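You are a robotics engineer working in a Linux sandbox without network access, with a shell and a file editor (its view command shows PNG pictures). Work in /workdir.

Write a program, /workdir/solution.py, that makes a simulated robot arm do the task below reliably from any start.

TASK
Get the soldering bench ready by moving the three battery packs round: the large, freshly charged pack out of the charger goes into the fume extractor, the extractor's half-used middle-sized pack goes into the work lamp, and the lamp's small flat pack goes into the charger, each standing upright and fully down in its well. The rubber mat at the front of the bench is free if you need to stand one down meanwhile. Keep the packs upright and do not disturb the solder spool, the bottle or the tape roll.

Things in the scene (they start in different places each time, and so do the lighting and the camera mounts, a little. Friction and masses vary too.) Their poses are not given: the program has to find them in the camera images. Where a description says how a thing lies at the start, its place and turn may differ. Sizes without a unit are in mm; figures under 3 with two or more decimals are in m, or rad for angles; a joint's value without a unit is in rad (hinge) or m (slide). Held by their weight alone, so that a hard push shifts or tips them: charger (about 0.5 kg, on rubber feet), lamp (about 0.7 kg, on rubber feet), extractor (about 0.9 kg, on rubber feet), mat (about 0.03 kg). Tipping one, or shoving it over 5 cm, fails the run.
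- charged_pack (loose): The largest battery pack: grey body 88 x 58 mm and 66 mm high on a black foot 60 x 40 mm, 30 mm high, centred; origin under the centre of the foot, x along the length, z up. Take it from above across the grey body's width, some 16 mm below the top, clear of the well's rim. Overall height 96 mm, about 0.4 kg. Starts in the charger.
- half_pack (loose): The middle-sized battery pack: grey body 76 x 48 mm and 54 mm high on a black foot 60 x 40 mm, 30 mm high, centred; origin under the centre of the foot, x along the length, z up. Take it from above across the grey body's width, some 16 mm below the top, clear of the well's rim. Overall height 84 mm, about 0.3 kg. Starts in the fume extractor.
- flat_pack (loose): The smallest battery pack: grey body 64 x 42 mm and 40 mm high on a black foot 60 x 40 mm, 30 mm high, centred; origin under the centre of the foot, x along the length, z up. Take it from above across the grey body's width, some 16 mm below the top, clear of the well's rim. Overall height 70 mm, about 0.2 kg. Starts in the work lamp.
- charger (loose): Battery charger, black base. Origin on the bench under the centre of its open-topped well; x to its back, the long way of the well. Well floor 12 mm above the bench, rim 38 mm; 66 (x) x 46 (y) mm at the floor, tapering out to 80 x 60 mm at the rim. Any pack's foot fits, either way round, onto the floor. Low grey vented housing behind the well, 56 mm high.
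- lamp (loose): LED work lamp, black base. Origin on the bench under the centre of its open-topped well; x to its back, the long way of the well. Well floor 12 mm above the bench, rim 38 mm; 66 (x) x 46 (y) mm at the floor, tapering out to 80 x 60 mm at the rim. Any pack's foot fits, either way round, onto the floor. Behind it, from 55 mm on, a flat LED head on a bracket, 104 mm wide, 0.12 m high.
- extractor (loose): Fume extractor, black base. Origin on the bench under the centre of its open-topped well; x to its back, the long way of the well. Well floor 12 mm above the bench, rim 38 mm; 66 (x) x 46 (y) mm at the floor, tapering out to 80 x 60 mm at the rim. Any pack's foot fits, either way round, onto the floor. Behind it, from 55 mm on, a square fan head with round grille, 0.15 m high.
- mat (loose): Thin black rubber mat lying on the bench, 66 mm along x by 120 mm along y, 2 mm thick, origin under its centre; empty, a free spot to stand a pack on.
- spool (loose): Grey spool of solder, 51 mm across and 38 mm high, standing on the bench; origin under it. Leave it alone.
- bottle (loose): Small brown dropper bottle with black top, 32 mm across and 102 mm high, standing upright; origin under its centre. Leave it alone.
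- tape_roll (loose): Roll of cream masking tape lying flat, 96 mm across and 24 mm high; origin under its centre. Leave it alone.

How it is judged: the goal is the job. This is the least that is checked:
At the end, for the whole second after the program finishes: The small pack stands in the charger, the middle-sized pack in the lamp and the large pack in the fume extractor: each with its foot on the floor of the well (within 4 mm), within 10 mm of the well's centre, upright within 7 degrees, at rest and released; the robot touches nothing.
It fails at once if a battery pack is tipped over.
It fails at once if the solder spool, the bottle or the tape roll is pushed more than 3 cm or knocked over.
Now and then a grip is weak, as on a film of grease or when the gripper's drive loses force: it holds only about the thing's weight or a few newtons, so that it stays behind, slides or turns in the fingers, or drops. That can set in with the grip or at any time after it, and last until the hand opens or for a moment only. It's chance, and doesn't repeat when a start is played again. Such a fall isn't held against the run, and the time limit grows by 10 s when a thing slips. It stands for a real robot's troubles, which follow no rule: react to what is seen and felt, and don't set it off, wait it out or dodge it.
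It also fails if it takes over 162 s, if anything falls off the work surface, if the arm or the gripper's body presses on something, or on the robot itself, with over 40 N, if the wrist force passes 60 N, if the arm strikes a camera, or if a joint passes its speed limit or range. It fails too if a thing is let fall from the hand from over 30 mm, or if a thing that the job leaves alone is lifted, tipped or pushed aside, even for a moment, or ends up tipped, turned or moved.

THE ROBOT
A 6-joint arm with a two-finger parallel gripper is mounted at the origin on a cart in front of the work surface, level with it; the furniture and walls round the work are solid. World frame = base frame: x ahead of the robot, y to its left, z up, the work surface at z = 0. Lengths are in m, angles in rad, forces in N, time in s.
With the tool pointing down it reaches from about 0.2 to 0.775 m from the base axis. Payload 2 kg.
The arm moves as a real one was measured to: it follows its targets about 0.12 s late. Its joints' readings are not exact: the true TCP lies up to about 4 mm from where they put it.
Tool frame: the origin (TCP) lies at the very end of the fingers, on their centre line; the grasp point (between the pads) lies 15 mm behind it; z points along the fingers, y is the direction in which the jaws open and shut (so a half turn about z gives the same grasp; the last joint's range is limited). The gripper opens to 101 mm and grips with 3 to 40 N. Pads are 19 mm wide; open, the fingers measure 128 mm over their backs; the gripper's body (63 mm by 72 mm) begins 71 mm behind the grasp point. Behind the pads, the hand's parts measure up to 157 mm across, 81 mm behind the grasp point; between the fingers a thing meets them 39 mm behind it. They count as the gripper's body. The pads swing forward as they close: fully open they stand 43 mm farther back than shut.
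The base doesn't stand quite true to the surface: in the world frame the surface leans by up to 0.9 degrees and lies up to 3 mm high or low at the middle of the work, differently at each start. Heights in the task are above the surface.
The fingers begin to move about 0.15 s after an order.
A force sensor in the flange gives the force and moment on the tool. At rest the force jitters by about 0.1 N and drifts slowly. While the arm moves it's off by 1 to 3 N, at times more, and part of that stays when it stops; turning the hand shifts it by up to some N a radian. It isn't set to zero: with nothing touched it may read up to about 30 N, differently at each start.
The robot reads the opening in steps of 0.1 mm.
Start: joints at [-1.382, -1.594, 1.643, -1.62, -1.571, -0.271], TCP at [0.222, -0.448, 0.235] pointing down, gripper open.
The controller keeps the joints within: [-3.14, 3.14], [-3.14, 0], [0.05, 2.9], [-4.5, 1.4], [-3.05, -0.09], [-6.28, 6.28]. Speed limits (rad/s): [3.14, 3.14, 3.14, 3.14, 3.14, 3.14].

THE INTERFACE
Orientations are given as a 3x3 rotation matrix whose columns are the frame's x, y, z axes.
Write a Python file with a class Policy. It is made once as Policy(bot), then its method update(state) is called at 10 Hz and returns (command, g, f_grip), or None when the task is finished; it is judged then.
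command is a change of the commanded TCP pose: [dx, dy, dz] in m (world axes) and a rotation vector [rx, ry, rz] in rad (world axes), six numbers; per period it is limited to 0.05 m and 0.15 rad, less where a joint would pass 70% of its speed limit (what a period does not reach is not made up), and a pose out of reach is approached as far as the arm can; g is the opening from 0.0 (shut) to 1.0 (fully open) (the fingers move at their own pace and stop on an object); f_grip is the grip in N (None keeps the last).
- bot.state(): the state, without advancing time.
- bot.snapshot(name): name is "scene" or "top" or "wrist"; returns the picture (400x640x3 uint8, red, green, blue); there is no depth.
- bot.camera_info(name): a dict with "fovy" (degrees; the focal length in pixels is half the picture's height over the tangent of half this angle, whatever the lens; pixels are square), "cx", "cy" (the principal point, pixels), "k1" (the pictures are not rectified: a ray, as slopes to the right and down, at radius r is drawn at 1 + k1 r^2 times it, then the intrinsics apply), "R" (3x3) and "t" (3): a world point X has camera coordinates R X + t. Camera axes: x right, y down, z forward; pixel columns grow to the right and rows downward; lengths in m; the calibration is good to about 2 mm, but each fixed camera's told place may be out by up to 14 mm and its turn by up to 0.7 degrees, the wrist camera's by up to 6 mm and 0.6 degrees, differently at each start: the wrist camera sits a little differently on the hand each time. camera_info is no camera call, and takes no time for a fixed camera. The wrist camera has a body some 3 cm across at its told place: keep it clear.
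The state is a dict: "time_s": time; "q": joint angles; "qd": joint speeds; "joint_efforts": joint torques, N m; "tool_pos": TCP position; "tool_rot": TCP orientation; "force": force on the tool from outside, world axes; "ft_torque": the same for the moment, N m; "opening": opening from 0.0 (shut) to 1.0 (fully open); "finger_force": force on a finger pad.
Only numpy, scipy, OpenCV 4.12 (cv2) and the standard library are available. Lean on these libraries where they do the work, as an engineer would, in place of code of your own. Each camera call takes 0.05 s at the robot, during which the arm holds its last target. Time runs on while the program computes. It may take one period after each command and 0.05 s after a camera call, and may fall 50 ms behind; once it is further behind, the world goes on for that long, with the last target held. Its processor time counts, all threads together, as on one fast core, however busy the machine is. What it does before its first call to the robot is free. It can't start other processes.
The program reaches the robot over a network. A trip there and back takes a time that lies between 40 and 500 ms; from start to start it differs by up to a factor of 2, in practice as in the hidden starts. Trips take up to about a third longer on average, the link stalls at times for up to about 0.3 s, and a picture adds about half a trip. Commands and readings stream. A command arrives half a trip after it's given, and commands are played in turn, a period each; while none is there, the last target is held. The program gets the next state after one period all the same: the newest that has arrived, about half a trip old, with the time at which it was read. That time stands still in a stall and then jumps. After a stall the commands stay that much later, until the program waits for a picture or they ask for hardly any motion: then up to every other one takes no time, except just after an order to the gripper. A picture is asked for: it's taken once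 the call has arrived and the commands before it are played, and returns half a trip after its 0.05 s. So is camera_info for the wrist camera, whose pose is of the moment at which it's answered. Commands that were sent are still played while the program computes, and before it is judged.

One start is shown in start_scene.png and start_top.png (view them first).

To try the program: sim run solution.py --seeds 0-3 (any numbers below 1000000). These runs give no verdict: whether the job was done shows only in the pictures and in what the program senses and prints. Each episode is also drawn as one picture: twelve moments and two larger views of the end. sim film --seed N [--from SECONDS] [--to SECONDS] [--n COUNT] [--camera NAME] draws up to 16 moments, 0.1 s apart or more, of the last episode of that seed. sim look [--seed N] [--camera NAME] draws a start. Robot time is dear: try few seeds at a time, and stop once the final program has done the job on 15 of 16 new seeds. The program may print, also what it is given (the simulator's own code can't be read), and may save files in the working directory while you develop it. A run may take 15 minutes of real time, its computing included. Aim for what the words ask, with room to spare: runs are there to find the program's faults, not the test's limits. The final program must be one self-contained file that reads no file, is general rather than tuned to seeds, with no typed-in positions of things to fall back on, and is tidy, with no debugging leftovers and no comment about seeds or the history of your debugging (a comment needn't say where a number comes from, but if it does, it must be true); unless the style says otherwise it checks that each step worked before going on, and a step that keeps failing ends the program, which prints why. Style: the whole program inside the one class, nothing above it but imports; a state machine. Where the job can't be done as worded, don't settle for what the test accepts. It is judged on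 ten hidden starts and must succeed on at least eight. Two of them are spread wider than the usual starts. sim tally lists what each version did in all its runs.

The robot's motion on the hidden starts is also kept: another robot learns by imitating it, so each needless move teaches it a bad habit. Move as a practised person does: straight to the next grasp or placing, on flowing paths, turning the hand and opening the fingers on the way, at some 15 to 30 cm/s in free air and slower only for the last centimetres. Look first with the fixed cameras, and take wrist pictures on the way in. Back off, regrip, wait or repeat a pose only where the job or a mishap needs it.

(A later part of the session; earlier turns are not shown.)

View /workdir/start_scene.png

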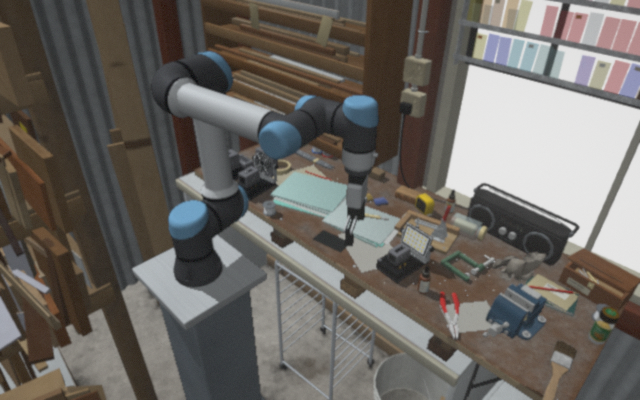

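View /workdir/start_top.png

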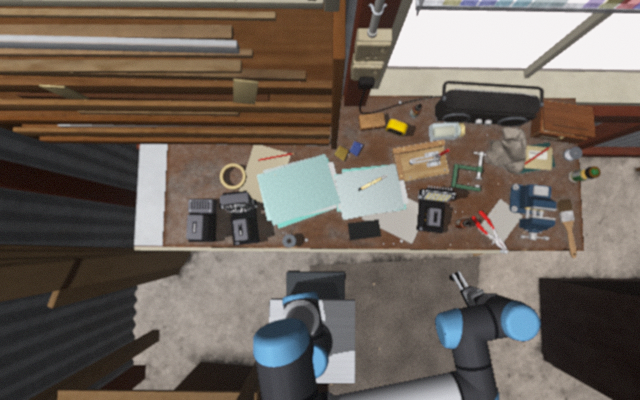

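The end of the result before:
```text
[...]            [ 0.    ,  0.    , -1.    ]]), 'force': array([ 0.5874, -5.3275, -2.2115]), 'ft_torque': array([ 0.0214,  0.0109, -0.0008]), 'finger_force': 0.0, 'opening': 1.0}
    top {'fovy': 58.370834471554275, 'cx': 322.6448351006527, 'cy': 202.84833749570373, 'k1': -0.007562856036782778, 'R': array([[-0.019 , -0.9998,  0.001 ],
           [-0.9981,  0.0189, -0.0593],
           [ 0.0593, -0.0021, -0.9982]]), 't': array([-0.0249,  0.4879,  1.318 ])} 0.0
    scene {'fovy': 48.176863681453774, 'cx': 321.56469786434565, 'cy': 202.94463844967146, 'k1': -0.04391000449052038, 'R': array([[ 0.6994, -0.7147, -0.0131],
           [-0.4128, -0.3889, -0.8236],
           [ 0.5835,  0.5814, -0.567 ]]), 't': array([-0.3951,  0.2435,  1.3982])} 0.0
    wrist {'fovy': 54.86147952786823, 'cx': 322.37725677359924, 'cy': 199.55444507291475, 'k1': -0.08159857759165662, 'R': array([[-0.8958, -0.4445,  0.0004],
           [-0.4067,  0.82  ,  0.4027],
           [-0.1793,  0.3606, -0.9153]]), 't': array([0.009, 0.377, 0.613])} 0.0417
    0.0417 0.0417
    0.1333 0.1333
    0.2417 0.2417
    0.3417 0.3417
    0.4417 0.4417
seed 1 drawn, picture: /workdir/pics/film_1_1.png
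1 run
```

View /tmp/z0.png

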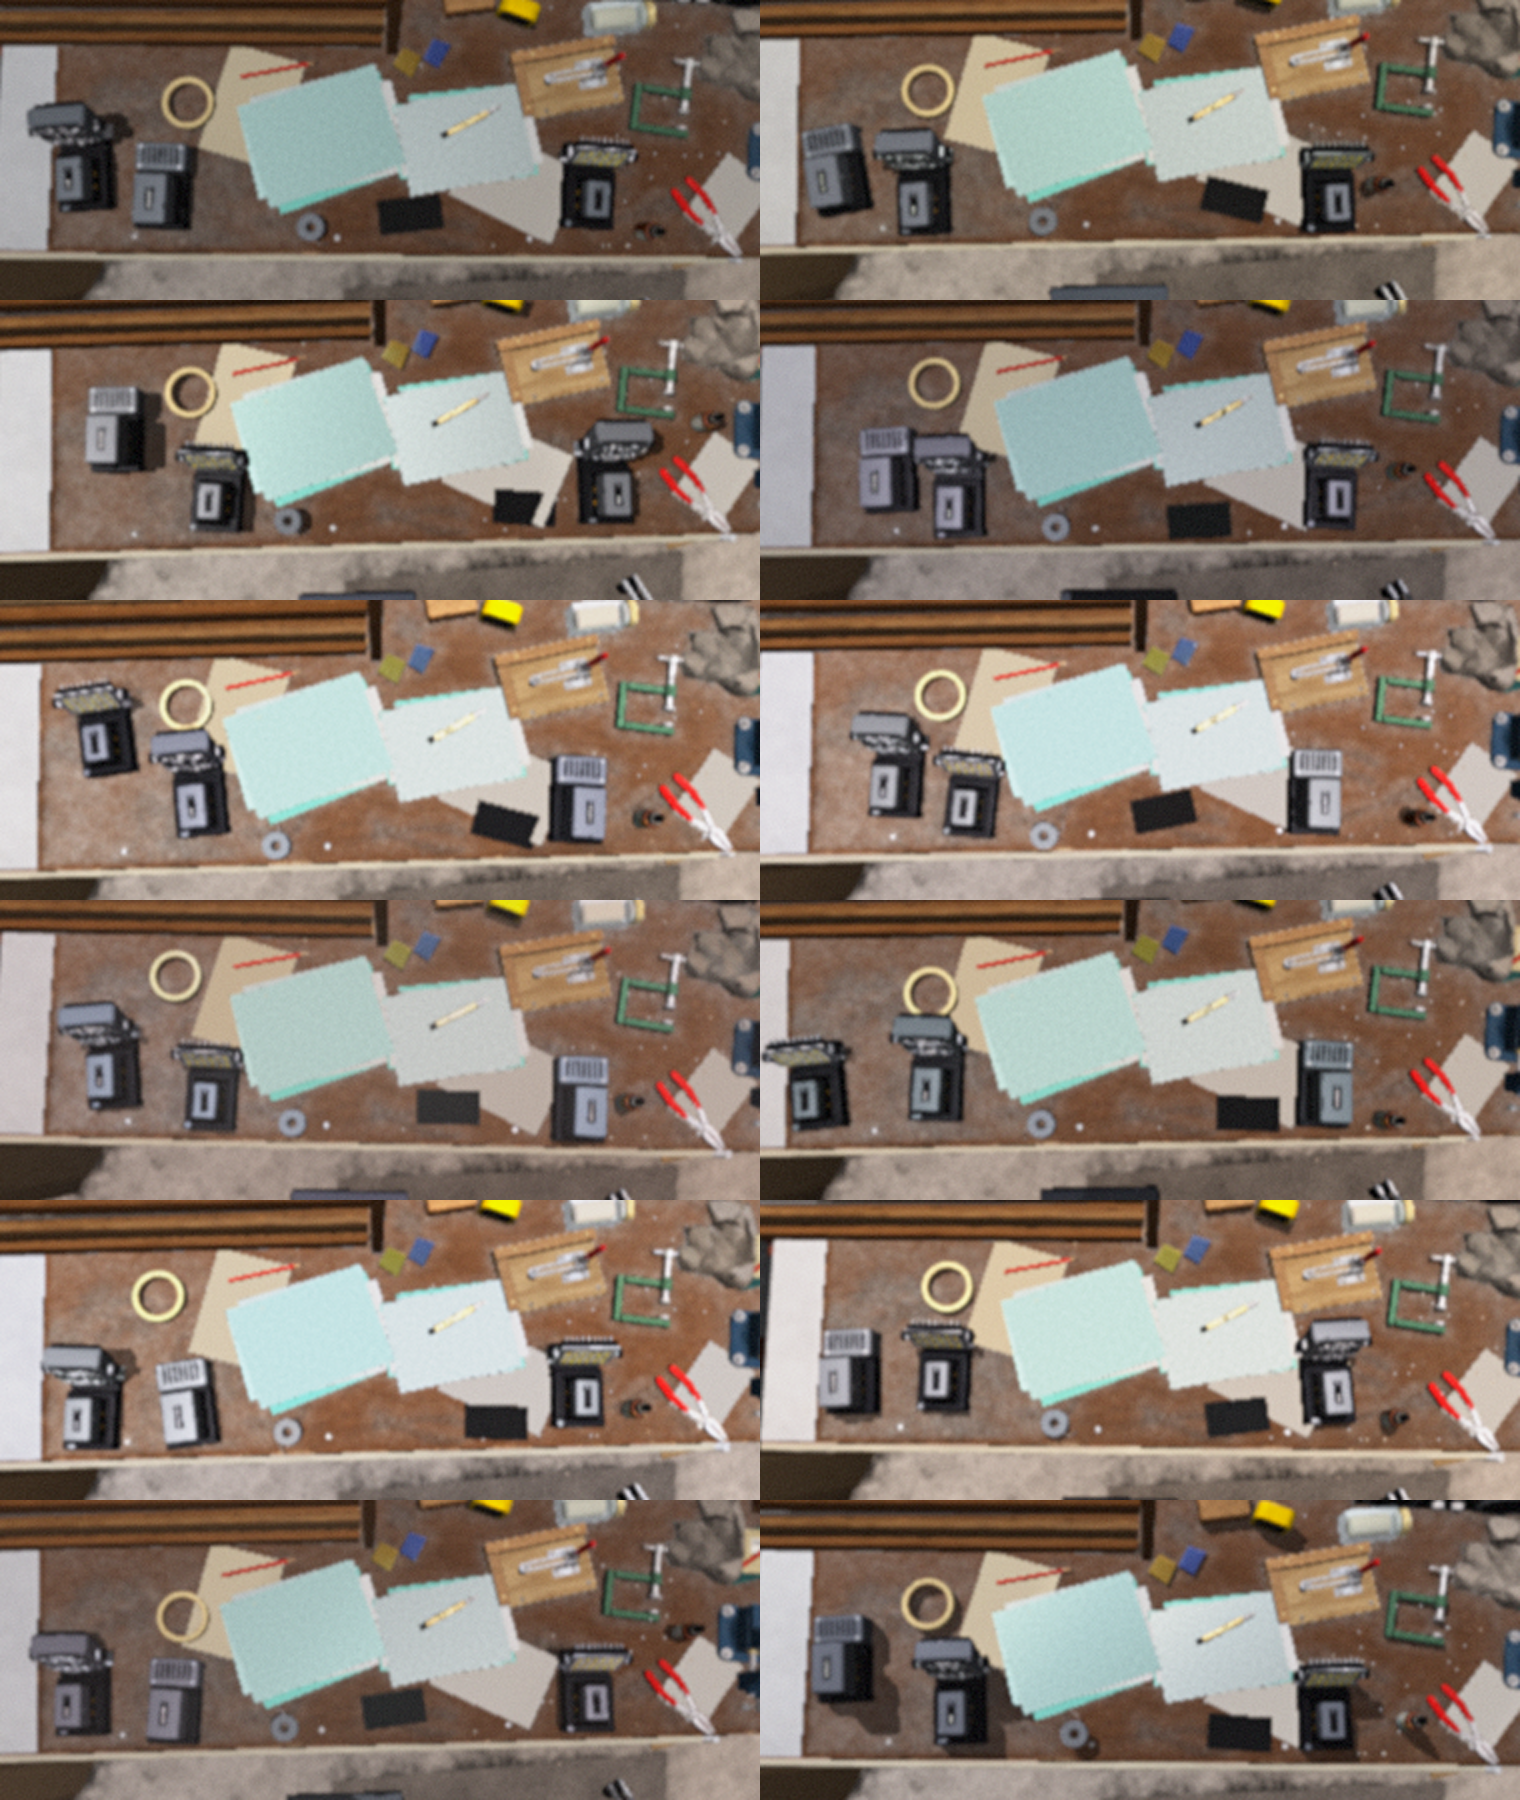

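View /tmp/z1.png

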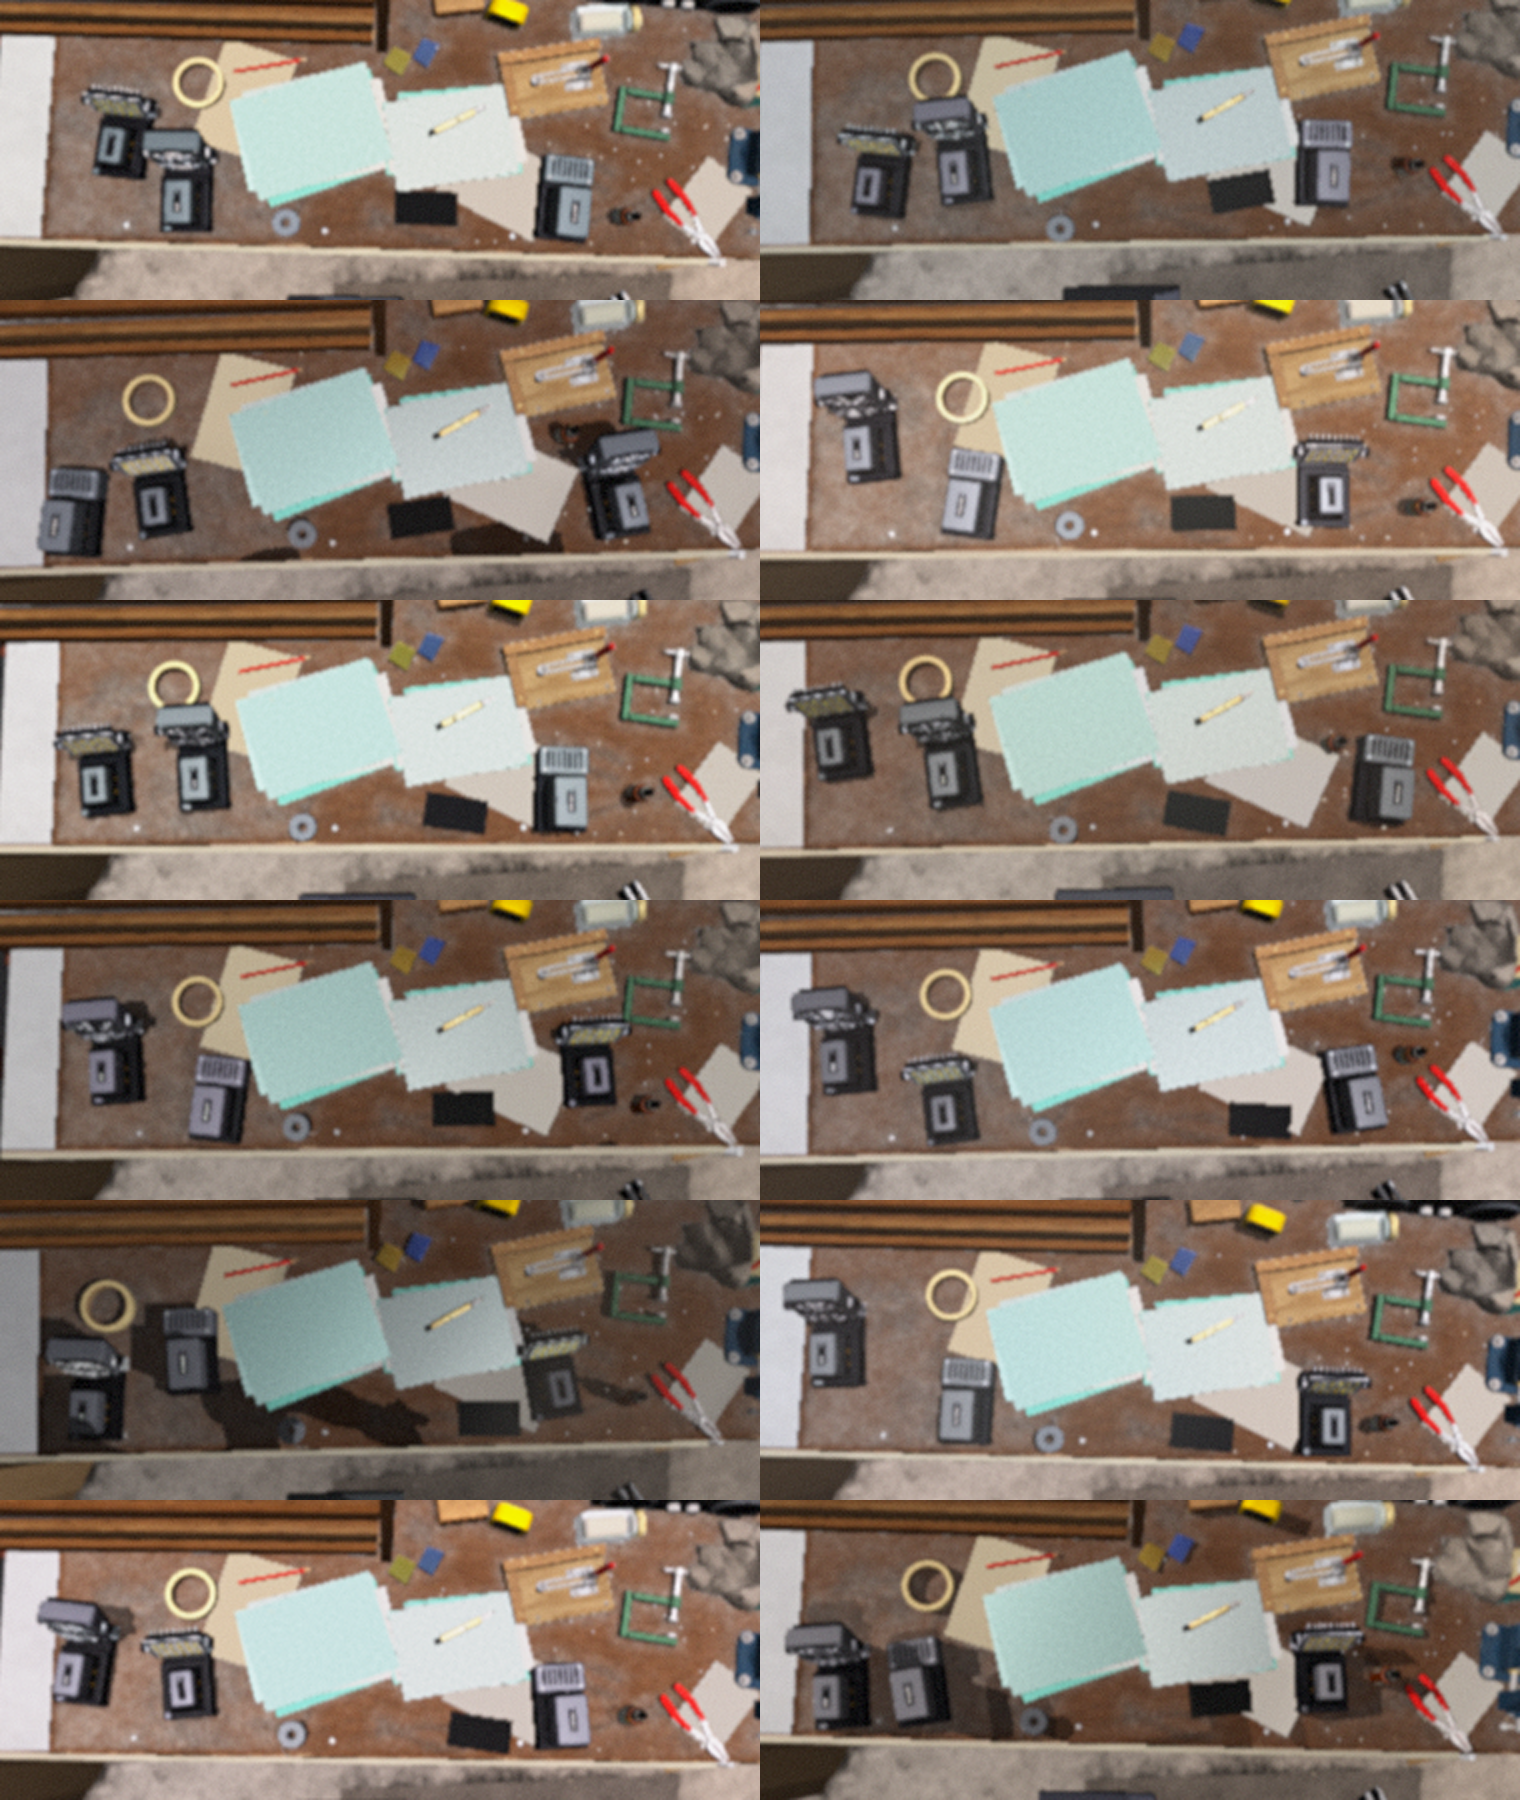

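```bash
cd /workdir; cat > probe1.py <<'E'
import numpy as np, pickle, cv2
from scipy.spatial.transform import Rotation as Ro
def Rd(y): return np.array([[np.cos(y),np.sin(y),0],[np.sin(y),-np.cos(y),0],[0,0,-1]])
class Policy:
    def __init__(s,bot):
        s.bot=bot; st=bot.state(); s.p=st['tool_pos'].copy(); s.yaw=np.arctan2(st['tool_rot'][1,0],st['tool_rot'][0,0]); s.g=1.
        s.log=[];s.pics=[];s.gen=s.run()
    def snap(s,n,tag):
        t0=s.bot.state()['time_s'];im=s.bot.snapshot(n);t1=s.bot.state()['time_s'];ci=s.bot.camera_info(n);st=s.bot.state()
        s.pics.append(dict(tag=tag,im=im,ci=ci,st=st)); print(tag,t0,t1,st['time_s'],st['tool_pos'].round(4),st['opening']); return ci
    def move(s,p,yaw,T,w=4):
        p0,y0=s.p.copy(),s.yaw;n=int(T*10)
        for i in range(1,n+1):
            u=i/n;u=u*u*(3-2*u);q=p0+(np.array(p)-p0)*u;y=y0+(yaw-y0)*u
            c=[*(q-s.p),0,0,y-s.yaw];s.p,s.yaw=q,y
            yield c
        for i in range(w): yield [0]*6
    def run(s):
        ci=s.snap('top','top');s.snap('scene','scene');s.snap('wrist','start')
        def bp(u,v,z):
            f=200/np.tan(np.radians(ci['fovy'])/2);d=ci['R'].T@[(u-ci['cx'])/f,(v-ci['cy'])/f,1];C=-ci['R'].T@ci['t'];return C+d*(z-C[2])/d[2]
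        P=dict(lamp=bp(427.5,227.5,.082),ext=bp(216,228.5,.096),chg=bp(171.5,215,.108));print(P,bp(377,225,0))
        for k,p in P.items():
            yield from s.move([p[0],p[1],.23],-np.pi,3 if k!='chg' else 1.2)
            s.snap('wrist',k+'_hi')
            yield from s.move([p[0]-.01,p[1],p[2]+.04],-np.pi,1)
            s.snap('wrist',k+'_lo')
            if k=='lamp':
                for g in (.8,.65,.5,.3,0):
                    s.g=g
                    for i in range(7): yield [0]*6
                    s.snap('wrist',f'g{g}');s.snap('scene',f'sg{g}')
                s.g=.8
            yield from s.move([p[0]-.10,p[1],.2],-np.pi,1)
            s.snap('wrist',k+'_front')
        s.snap('scene','scene2')
        pickle.dump((s.pics,s.log),open('d/p1.pkl','wb'))
    def update(s,st):
        c=next(s.gen,None)
        s.log.append((st,s.p.copy(),s.g))
        return None if c is None else (c,s.g,20)
E
sim run probe1.py --seeds 1; python3 -c "
import pickle,cv2,numpy as np
P,L=pickle.load(open('d/p1.pkl','rb'));D={p['tag']:p['im'][...,::-1] for p in P}
cv2.imwrite('/tmp/z0.png',np.vstack([np.hstack([D[k+'_'+j] for j in ('hi','lo','front')]) for k in ('lamp','ext','chg')]))
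cv2.imwrite('/tmp/z1.png',np.vstack([np.hstack([D[k] for k in r]) for r in (('g0.8','g0.65','g0.5'),('g0.3','g0','scene2'))]))
"
```

View /tmp/z0.png

View /tmp/z1.png

```text
seed 1: ran (26.68 s)
  peaks (forces smoothed over 0.04 s; joint_speed as a share of its limit): {'wrist_N': 0.78, 'joint_speed': 0.37}
  printed:
    top 0.0 0.125 0.125 [ 0.2219 -0.4481  0.235 ] 1.0
    scene 0.125 0.3 0.3 [ 0.2219 -0.4481  0.235 ] 1.0
    start 0.3 0.4667 0.5417 [ 0.2219 -0.4481  0.235 ] 1.0
    {'lamp': array([ 0.38947333, -0.40132824,  0.082     ]), 'ext': array([0.40018313, 0.33847892, 0.096     ]), 'chg': array([0.44966179, 0.48837349, 0.108     ])} [ 0.40118681 -0.23636285  0.        ]
    lamp_hi 3.9333 4.1583 4.2333 [ 0.3895 -0.4013  0.23  ] 1.0
    lamp_lo 5.6333 5.8167 5.8917 [ 0.3795 -0.4013  0.122 ] 1.0
    g0.8 6.5833 6.7667 6.8417 [ 0.3795 -0.4013  0.122 ] 0.8
    sg0.8 6.8417 7.0083 7.0083 [ 0.3795 -0.4013  0.122 ] 0.8
    g0.65 7.7 7.875 7.95 [ 0.3795 -0.4013  0.122 ] 0.6499999999999999
    sg0.65 7.95 8.1167 8.1167 [ 0.3795 -0.4013  0.122 ] 0.6499999999999999
    g0.5 8.8083 8.9833 9.0667 [ 0.3795 -0.4013  0.122 ] 0.5
    sg0.5 9.0667 9.225 9.225 [ 0.3795 -0.4013  0.122 ] 0.5
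    g0.3 9.925 10.0917 10.1583 [ 0.3795 -0.4013  0.122 ] 0.3
    sg0.3 10.1583 10.3333 10.3333 [ 0.3795 -0.4013  0.122 ] 0.3
    g0 11.0333 11.2 11.2667 [ 0.3795 -0.4013  0.122 ] -0.0
    sg0 11.2667 11.4417 11.4417 [ 0.3795 -0.4013  0.122 ] -0.0
    lamp_front 12.8417 13.0083 13.0917 [ 0.2895 -0.4013  0.2   ] 0.8
    ext_hi 16.4833 16.6583 16.7417 [0.4002 0.3385 0.23  ] 0.8
    ext_lo 18.1417 18.3083 18.3833 [0.3902 0.3385 0.136 ] 0.8
    ext_front 19.7833 19.9583 20.0333 [0.3002 0.3385 0.2   ] 0.8
    chg_hi 21.6333 21.8083 21.8917 [0.4497 0.4884 0.23  ] 0.8
    chg_lo 23.2833 23.4667 23.5417 [0.4397 0.4884 0.148 ] 0.8
    chg_front 24.9417 25.1167 25.1917 [0.3497 0.4884 0.2   ] 0.8
    scene2 25.1917 25.35 25.35 [0.3497 0.4884 0.2   ] 0.8
seed 1 drawn, picture: /workdir/pics/film_2_1.png
1 run
```

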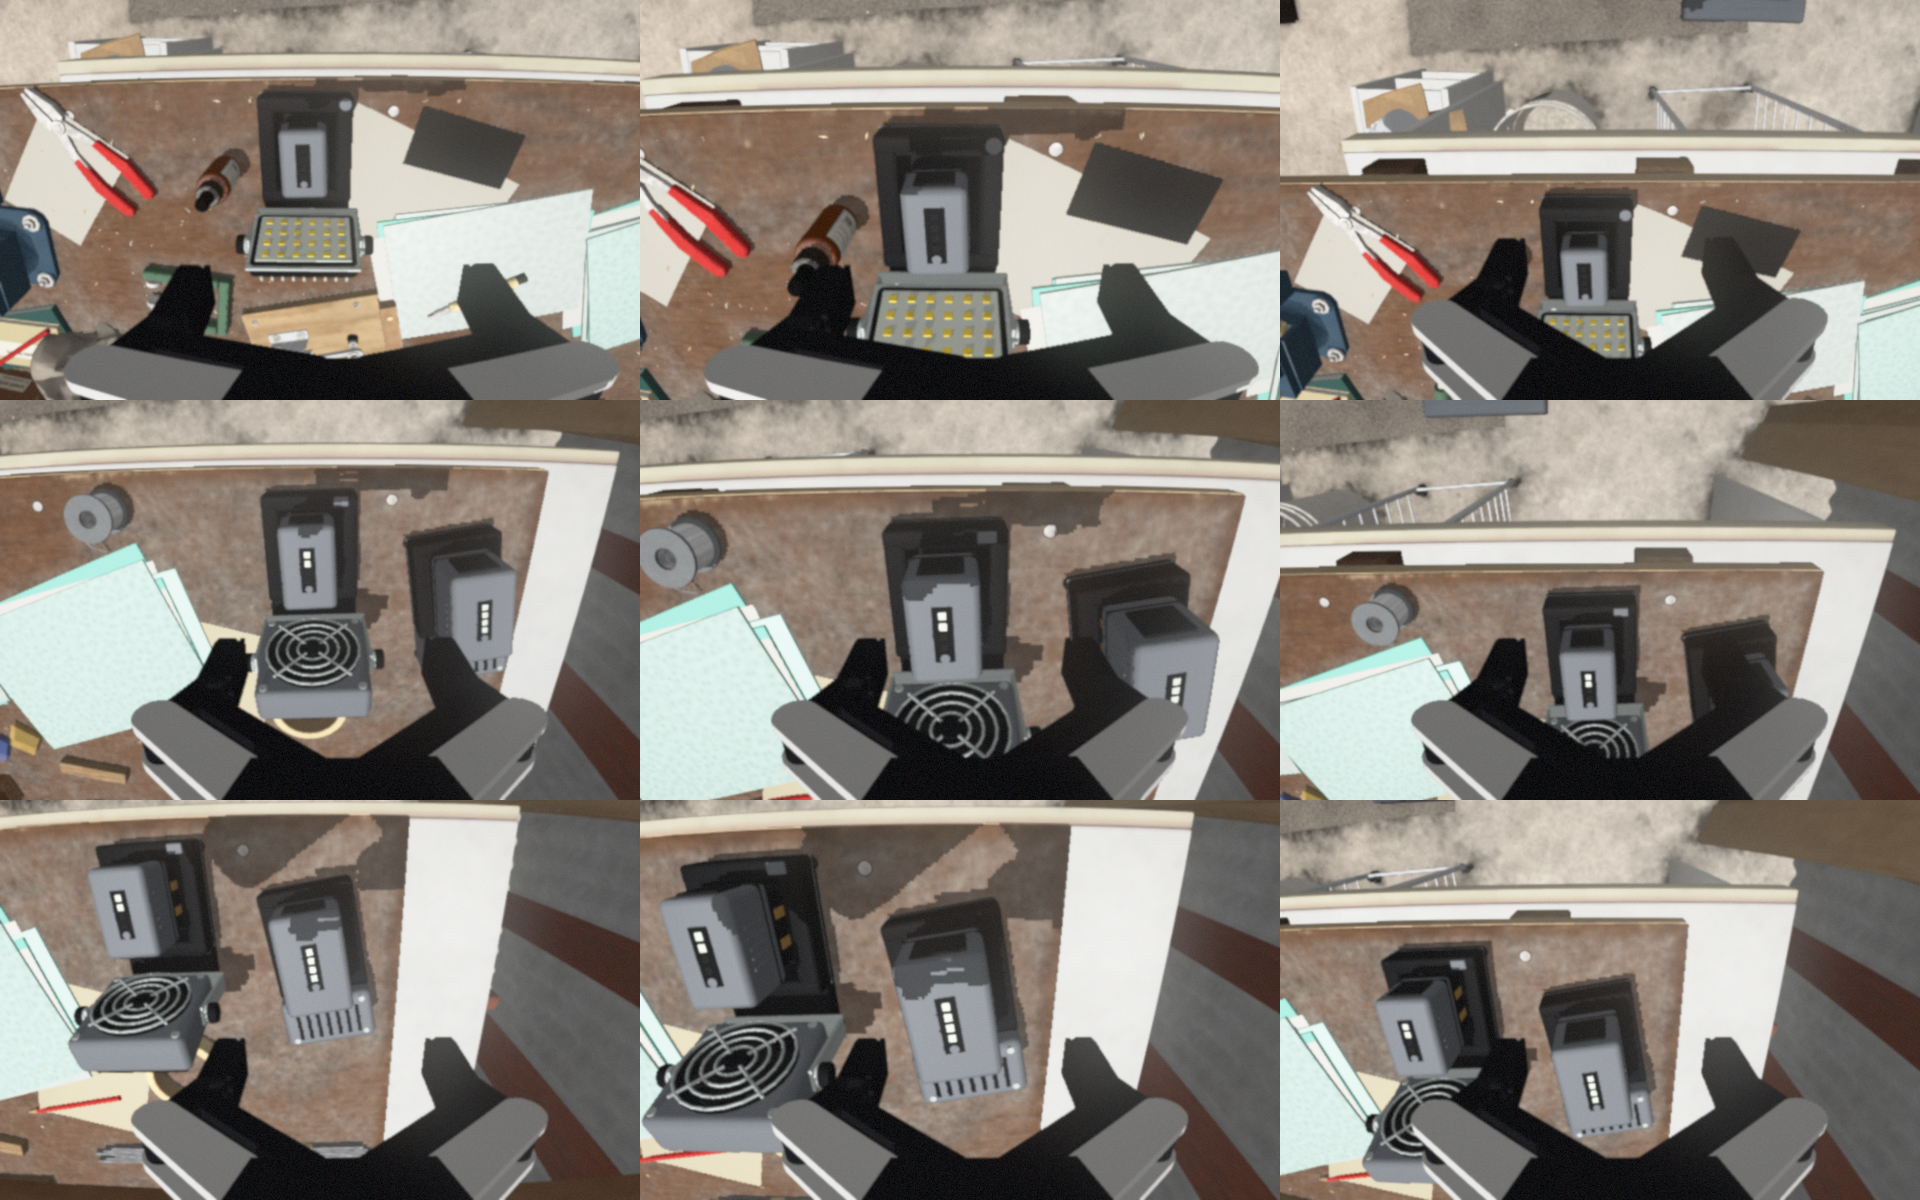

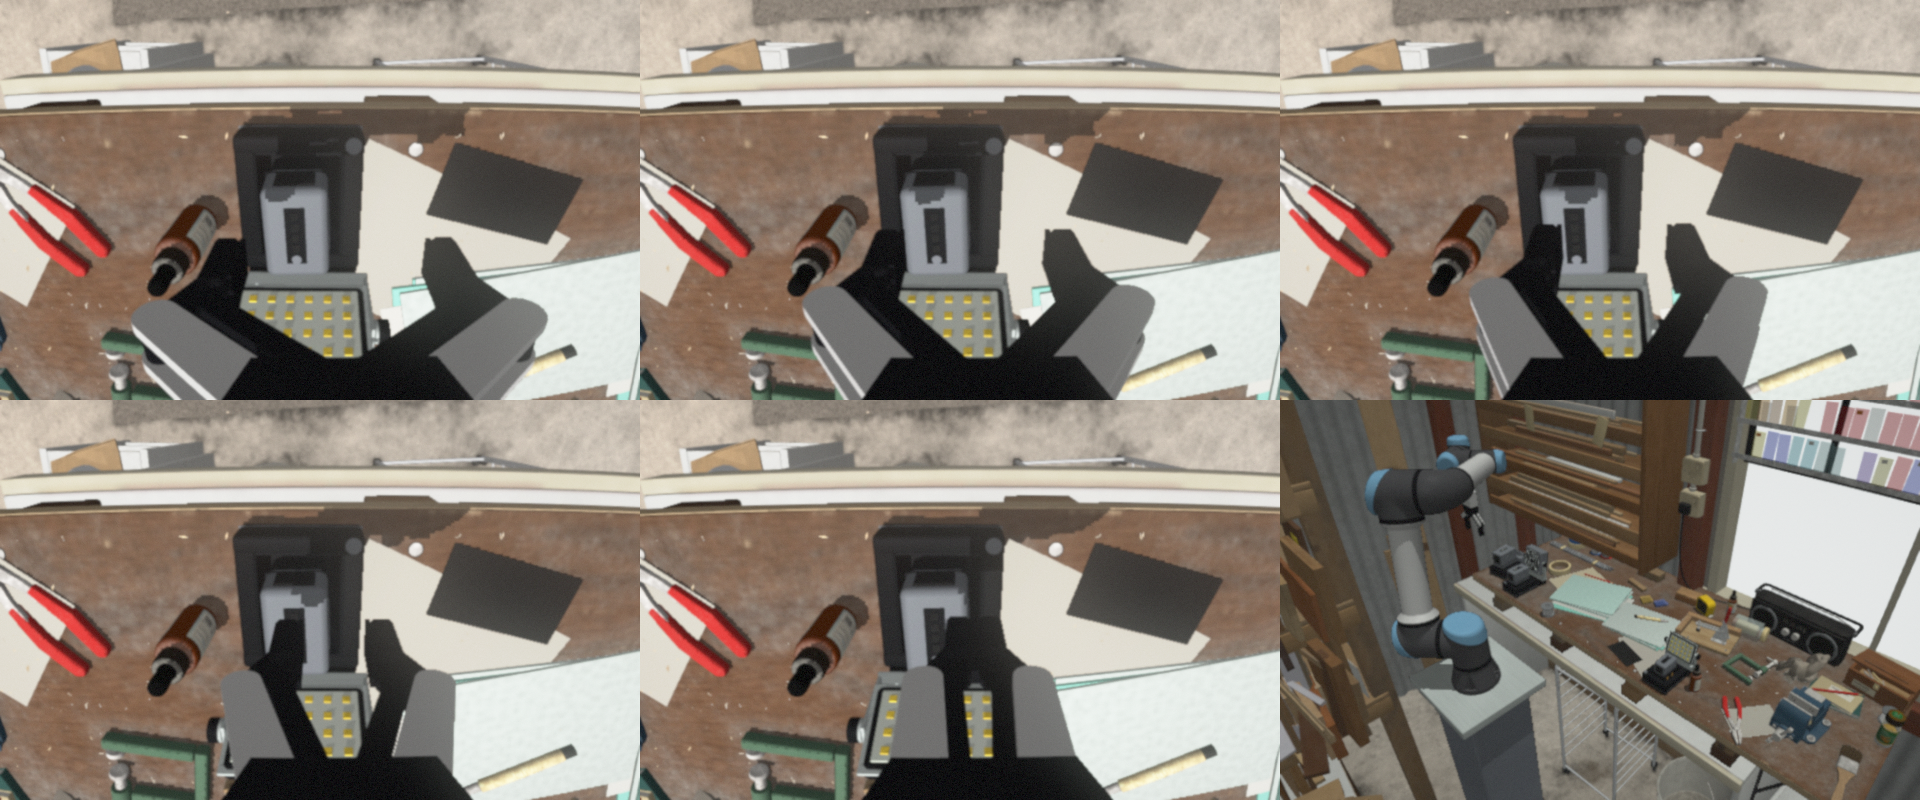

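```bash
cd /workdir; cat > u.py <<'E'
import pickle,cv2,numpy as np
np.set_printoptions(precision=4,suppress=True,linewidth=160)
def proj(ci,X):
    c=np.asarray(X,float)@ci['R'].T+ci['t'];s=c[...,:2]/c[...,2:];f=200/np.tan(np.radians(ci['fovy'])/2)
    return s*(1+ci['k1']*(s**2).sum(-1,keepdims=True))*f+[ci['cx'],ci['cy']]
def ray(ci,uv):
    f=200/np.tan(np.radians(ci['fovy'])/2);d=(np.array(uv,float)-[ci['cx'],ci['cy']])/f;s=d.copy()
    for i in range(8): s=d/(1+ci['k1']*(s@s))
    return -ci['R'].T@ci['t'],ci['R'].T@[*s,1]
def bp(ci,uv,z):
    C,d=ray(ci,uv);return C+d*(z-C[2])/d[2]
def tri(obs):
    A=0;b=0
    for ci,uv in obs:
        C,d=ray(ci,uv);d/=np.linalg.norm(d);M=np.eye(3)-np.outer(d,d);A=A+M;b=b+M@C
    return np.linalg.solve(A,b)
def zoom(im,x0,y0,w,h,k,gam=.6):
    a=cv2.resize(im[y0:y0+h,x0:x0+w,::-1],None,fx=k,fy=k,interpolation=cv2.INTER_CUBIC);return (255*(a/255.)**gam).astype('uint8')
E
python3 -c "
from u import *
P,L=pickle.load(open('d/p1.pkl','rb'));D={p['tag']:p for p in P}
for k in ('start','lamp_lo','g0','ext_lo','chg_lo'):
  ci,st=D[k]['ci'],D[k]['st'];C=-ci['R'].T@ci['t'];print(k,st['tool_rot'].T@(C-st['tool_pos']),(ci['R']@st['tool_rot']).ravel(),proj(ci,st['tool_pos']))
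cv2.imwrite('/tmp/z0.png',np.hstack([zoom(D[k]['im'],220,90,160,230,4) for k in ('lamp_lo','ext_lo','chg_lo')]))
cv2.imwrite('/tmp/z1.png',np.vstack([zoom(D[k]['im'],60,200,560,200,3) for k in ('start','ext_hi')]))
for st,p,g in L[:60:2]: print(round(st['time_s'],3),st['tool_pos'],p,st['force'])
for st,p,g in L[48:90]: print(round(st['time_s'],3),st['opening'],g,st['finger_force'])
"
```

View /tmp/z0.png

View /tmp/z1.png

```text
start [ 0.0919 -0.0097 -0.1743] [ 0.0008  1.     -0.0004 -0.9153  0.0006 -0.4028 -0.4028  0.0007  0.9153] [341.065 226.894]
lamp_lo [ 0.0919 -0.0097 -0.1743] [ 0.0008  1.     -0.0004 -0.9153  0.0006 -0.4027 -0.4027  0.0007  0.9153] [341.0673 226.8951]
g0 [ 0.0919 -0.0097 -0.1743] [ 0.0008  1.     -0.0004 -0.9153  0.0006 -0.4028 -0.4028  0.0007  0.9153] [341.0766 226.8853]
ext_lo [ 0.0919 -0.0097 -0.1743] [ 0.0008  1.     -0.0004 -0.9153  0.0006 -0.4027 -0.4027  0.0007  0.9153] [341.07   226.9026]
chg_lo [ 0.0919 -0.0097 -0.1743] [ 0.0008  1.     -0.0004 -0.9153  0.0006 -0.4027 -0.4027  0.0007  0.9153] [341.0747 226.8936]
0.0 [ 0.2219 -0.4481  0.235 ] [ 0.2224 -0.4479  0.235 ] [ 0.5874 -5.3275 -2.2115]
0.742 [ 0.2221 -0.448   0.235 ] [ 0.2266 -0.4468  0.2349] [ 0.0966 -5.4241 -2.3542]
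0.933 [ 0.2244 -0.4474  0.2349] [ 0.2343 -0.4446  0.2346] [-0.5332 -4.4899 -2.4037]
1.142 [ 0.2308 -0.4456  0.2347] [ 0.245  -0.4416  0.2343] [-1.0179 -5.3736 -2.7439]
1.342 [ 0.2402 -0.443   0.2344] [ 0.2581 -0.438   0.2339] [-0.501  -6.3969 -1.494 ]
1.542 [ 0.2523 -0.4396  0.2341] [ 0.273  -0.4338  0.2335] [-1.4112 -5.9203 -1.9068]
1.742 [ 0.2636 -0.4365  0.2338] [ 0.289  -0.4293  0.233 ] [-3.9364 -6.5413 -2.7103]
1.933 [ 0.278  -0.4325  0.2333] [ 0.3057 -0.4247  0.2325] [-2.8357 -5.9369 -2.7801]
2.142 [ 0.295  -0.4277  0.2328] [ 0.3223 -0.42    0.232 ] [-5.7406 -4.6316 -2.7657]
2.342 [ 0.3116 -0.4231  0.2323] [ 0.3384 -0.4156  0.2315] [-6.6986 -4.8193 -2.0733]
2.542 [ 0.3281 -0.4185  0.2318] [ 0.3533 -0.4114  0.2311] [-8.1208 -4.4003 -2.1174]
2.742 [ 0.3438 -0.4141  0.2314] [ 0.3664 -0.4078  0.2307] [-9.2218 -4.9506 -1.3314]
2.942 [ 0.358  -0.4101  0.231 ] [ 0.3771 -0.4048  0.2304] [-10.6166  -3.2034  -1.7337]
3.142 [ 0.3703 -0.4067  0.2306] [ 0.3848 -0.4026  0.2301] [-9.9799 -1.7393 -2.1726]
3.342 [ 0.38   -0.404   0.2303] [ 0.3889 -0.4015  0.23  ] [-11.2215  -1.357   -3.0365]
3.533 [ 0.3862 -0.4022  0.2301] [ 0.3895 -0.4013  0.23  ] [-10.9127  -0.479   -3.0006]
3.742 [ 0.3892 -0.4014  0.23  ] [ 0.3895 -0.4013  0.23  ] [-10.3093  -0.3281  -2.7995]
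3.933 [ 0.3895 -0.4013  0.23  ] [ 0.3892 -0.4013  0.227 ] [-11.0569  -0.0166  -2.7985]
4.442 [ 0.3894 -0.4014  0.2291] [ 0.3873 -0.4013  0.2067] [-10.7222  -0.8494  -2.3331]
4.642 [ 0.3883 -0.4015  0.2163] [ 0.3845 -0.4013  0.176 ] [-9.4018 -1.1057 -0.9827]
4.842 [ 0.3859 -0.4015  0.1896] [ 0.3816 -0.4013  0.1453] [-9.5424 -0.6344 -1.4677]
5.042 [ 0.3829 -0.4015  0.1583] [ 0.3798 -0.4013  0.125 ] [-10.8559   0.0015  -1.6227]
5.242 [ 0.3805 -0.4013  0.1329] [ 0.3795 -0.4013  0.122 ] [-10.3841   0.2091  -2.9316]
5.433 [ 0.3795 -0.4013  0.1228] [ 0.3795 -0.4013  0.122 ] [-10.1851  -1.2934  -2.1572]
5.633 [ 0.3795 -0.4013  0.122 ] [ 0.3795 -0.4013  0.122 ] [-10.1533  -0.7456  -1.6128]
6.092 [ 0.3795 -0.4013  0.122 ] [ 0.3795 -0.4013  0.122 ] [-10.5522  -0.7973  -1.7738]
6.292 [ 0.3795 -0.4013  0.122 ] [ 0.3795 -0.4013  0.122 ] [-10.638   -0.5822  -1.6544]
6.492 [ 0.3795 -0.4013  0.122 ] [ 0.3795 -0.4013  0.122 ] [-10.8616  -0.7883  -1.8175]
7.108 [ 0.3795 -0.4013  0.122 ] [ 0.3795 -0.4013  0.122 ] [-10.5453  -0.5098  -1.4768]
7.308 [ 0.3795 -0.4013  0.122 ] [ 0.3795 -0.4013  0.122 ] [-10.6025  -0.6096  -1.6002]
5.633 1.0 0.8 0.0
5.992 1.0 0.8 0.0
6.092 1.0 0.8 0.0
6.192 0.9575 0.8 0.0
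6.292 0.8687499999999999 0.8 0.0
6.392 0.8 0.8 0.0
6.492 0.8 0.8 0.0
6.583 0.8 0.65 0.0
7.108 0.8 0.65 0.0
7.2 0.8 0.65 0.0
7.308 0.71875 0.65 0.0
7.408 0.6499999999999999 0.65 0.0
7.5 0.6499999999999999 0.65 0.0
7.608 0.6499999999999999 0.65 0.0
7.7 0.6499999999999999 0.5 0.0
8.217 0.6499999999999999 0.5 0.0
8.317 0.6499999999999999 0.5 0.0
8.417 0.56875 0.5 0.0
8.517 0.5 0.5 0.0
8.608 0.5 0.5 0.0
8.708 0.5 0.5 0.0
8.808 0.5 0.3 0.0
9.325 0.5 0.3 0.0
9.425 0.5 0.3 0.0
9.525 0.41874999999999996 0.3 0.0
9.617 0.3075 0.3 0.0
9.717 0.3 0.3 0.0
9.817 0.3 0.3 0.0
9.925 0.3 0 0.0
10.425 0.3 0 0.0
10.533 0.3 0 0.0
10.633 0.21875 0 0.0
10.733 0.09250000000000001 0 0.0
10.825 0.00125 0 0.0
10.933 -0.0 0 0.0
11.033 -0.0 0.8 0.0
11.542 -0.0 0.8 0.0
11.642 -0.0 0.8 0.0
11.742 0.08124999999999999 0.8 0.0
11.833 0.19625 0.8 0.0
11.942 0.33375 0.8 0.0
12.033 0.44875000000000004 0.8 0.0
```

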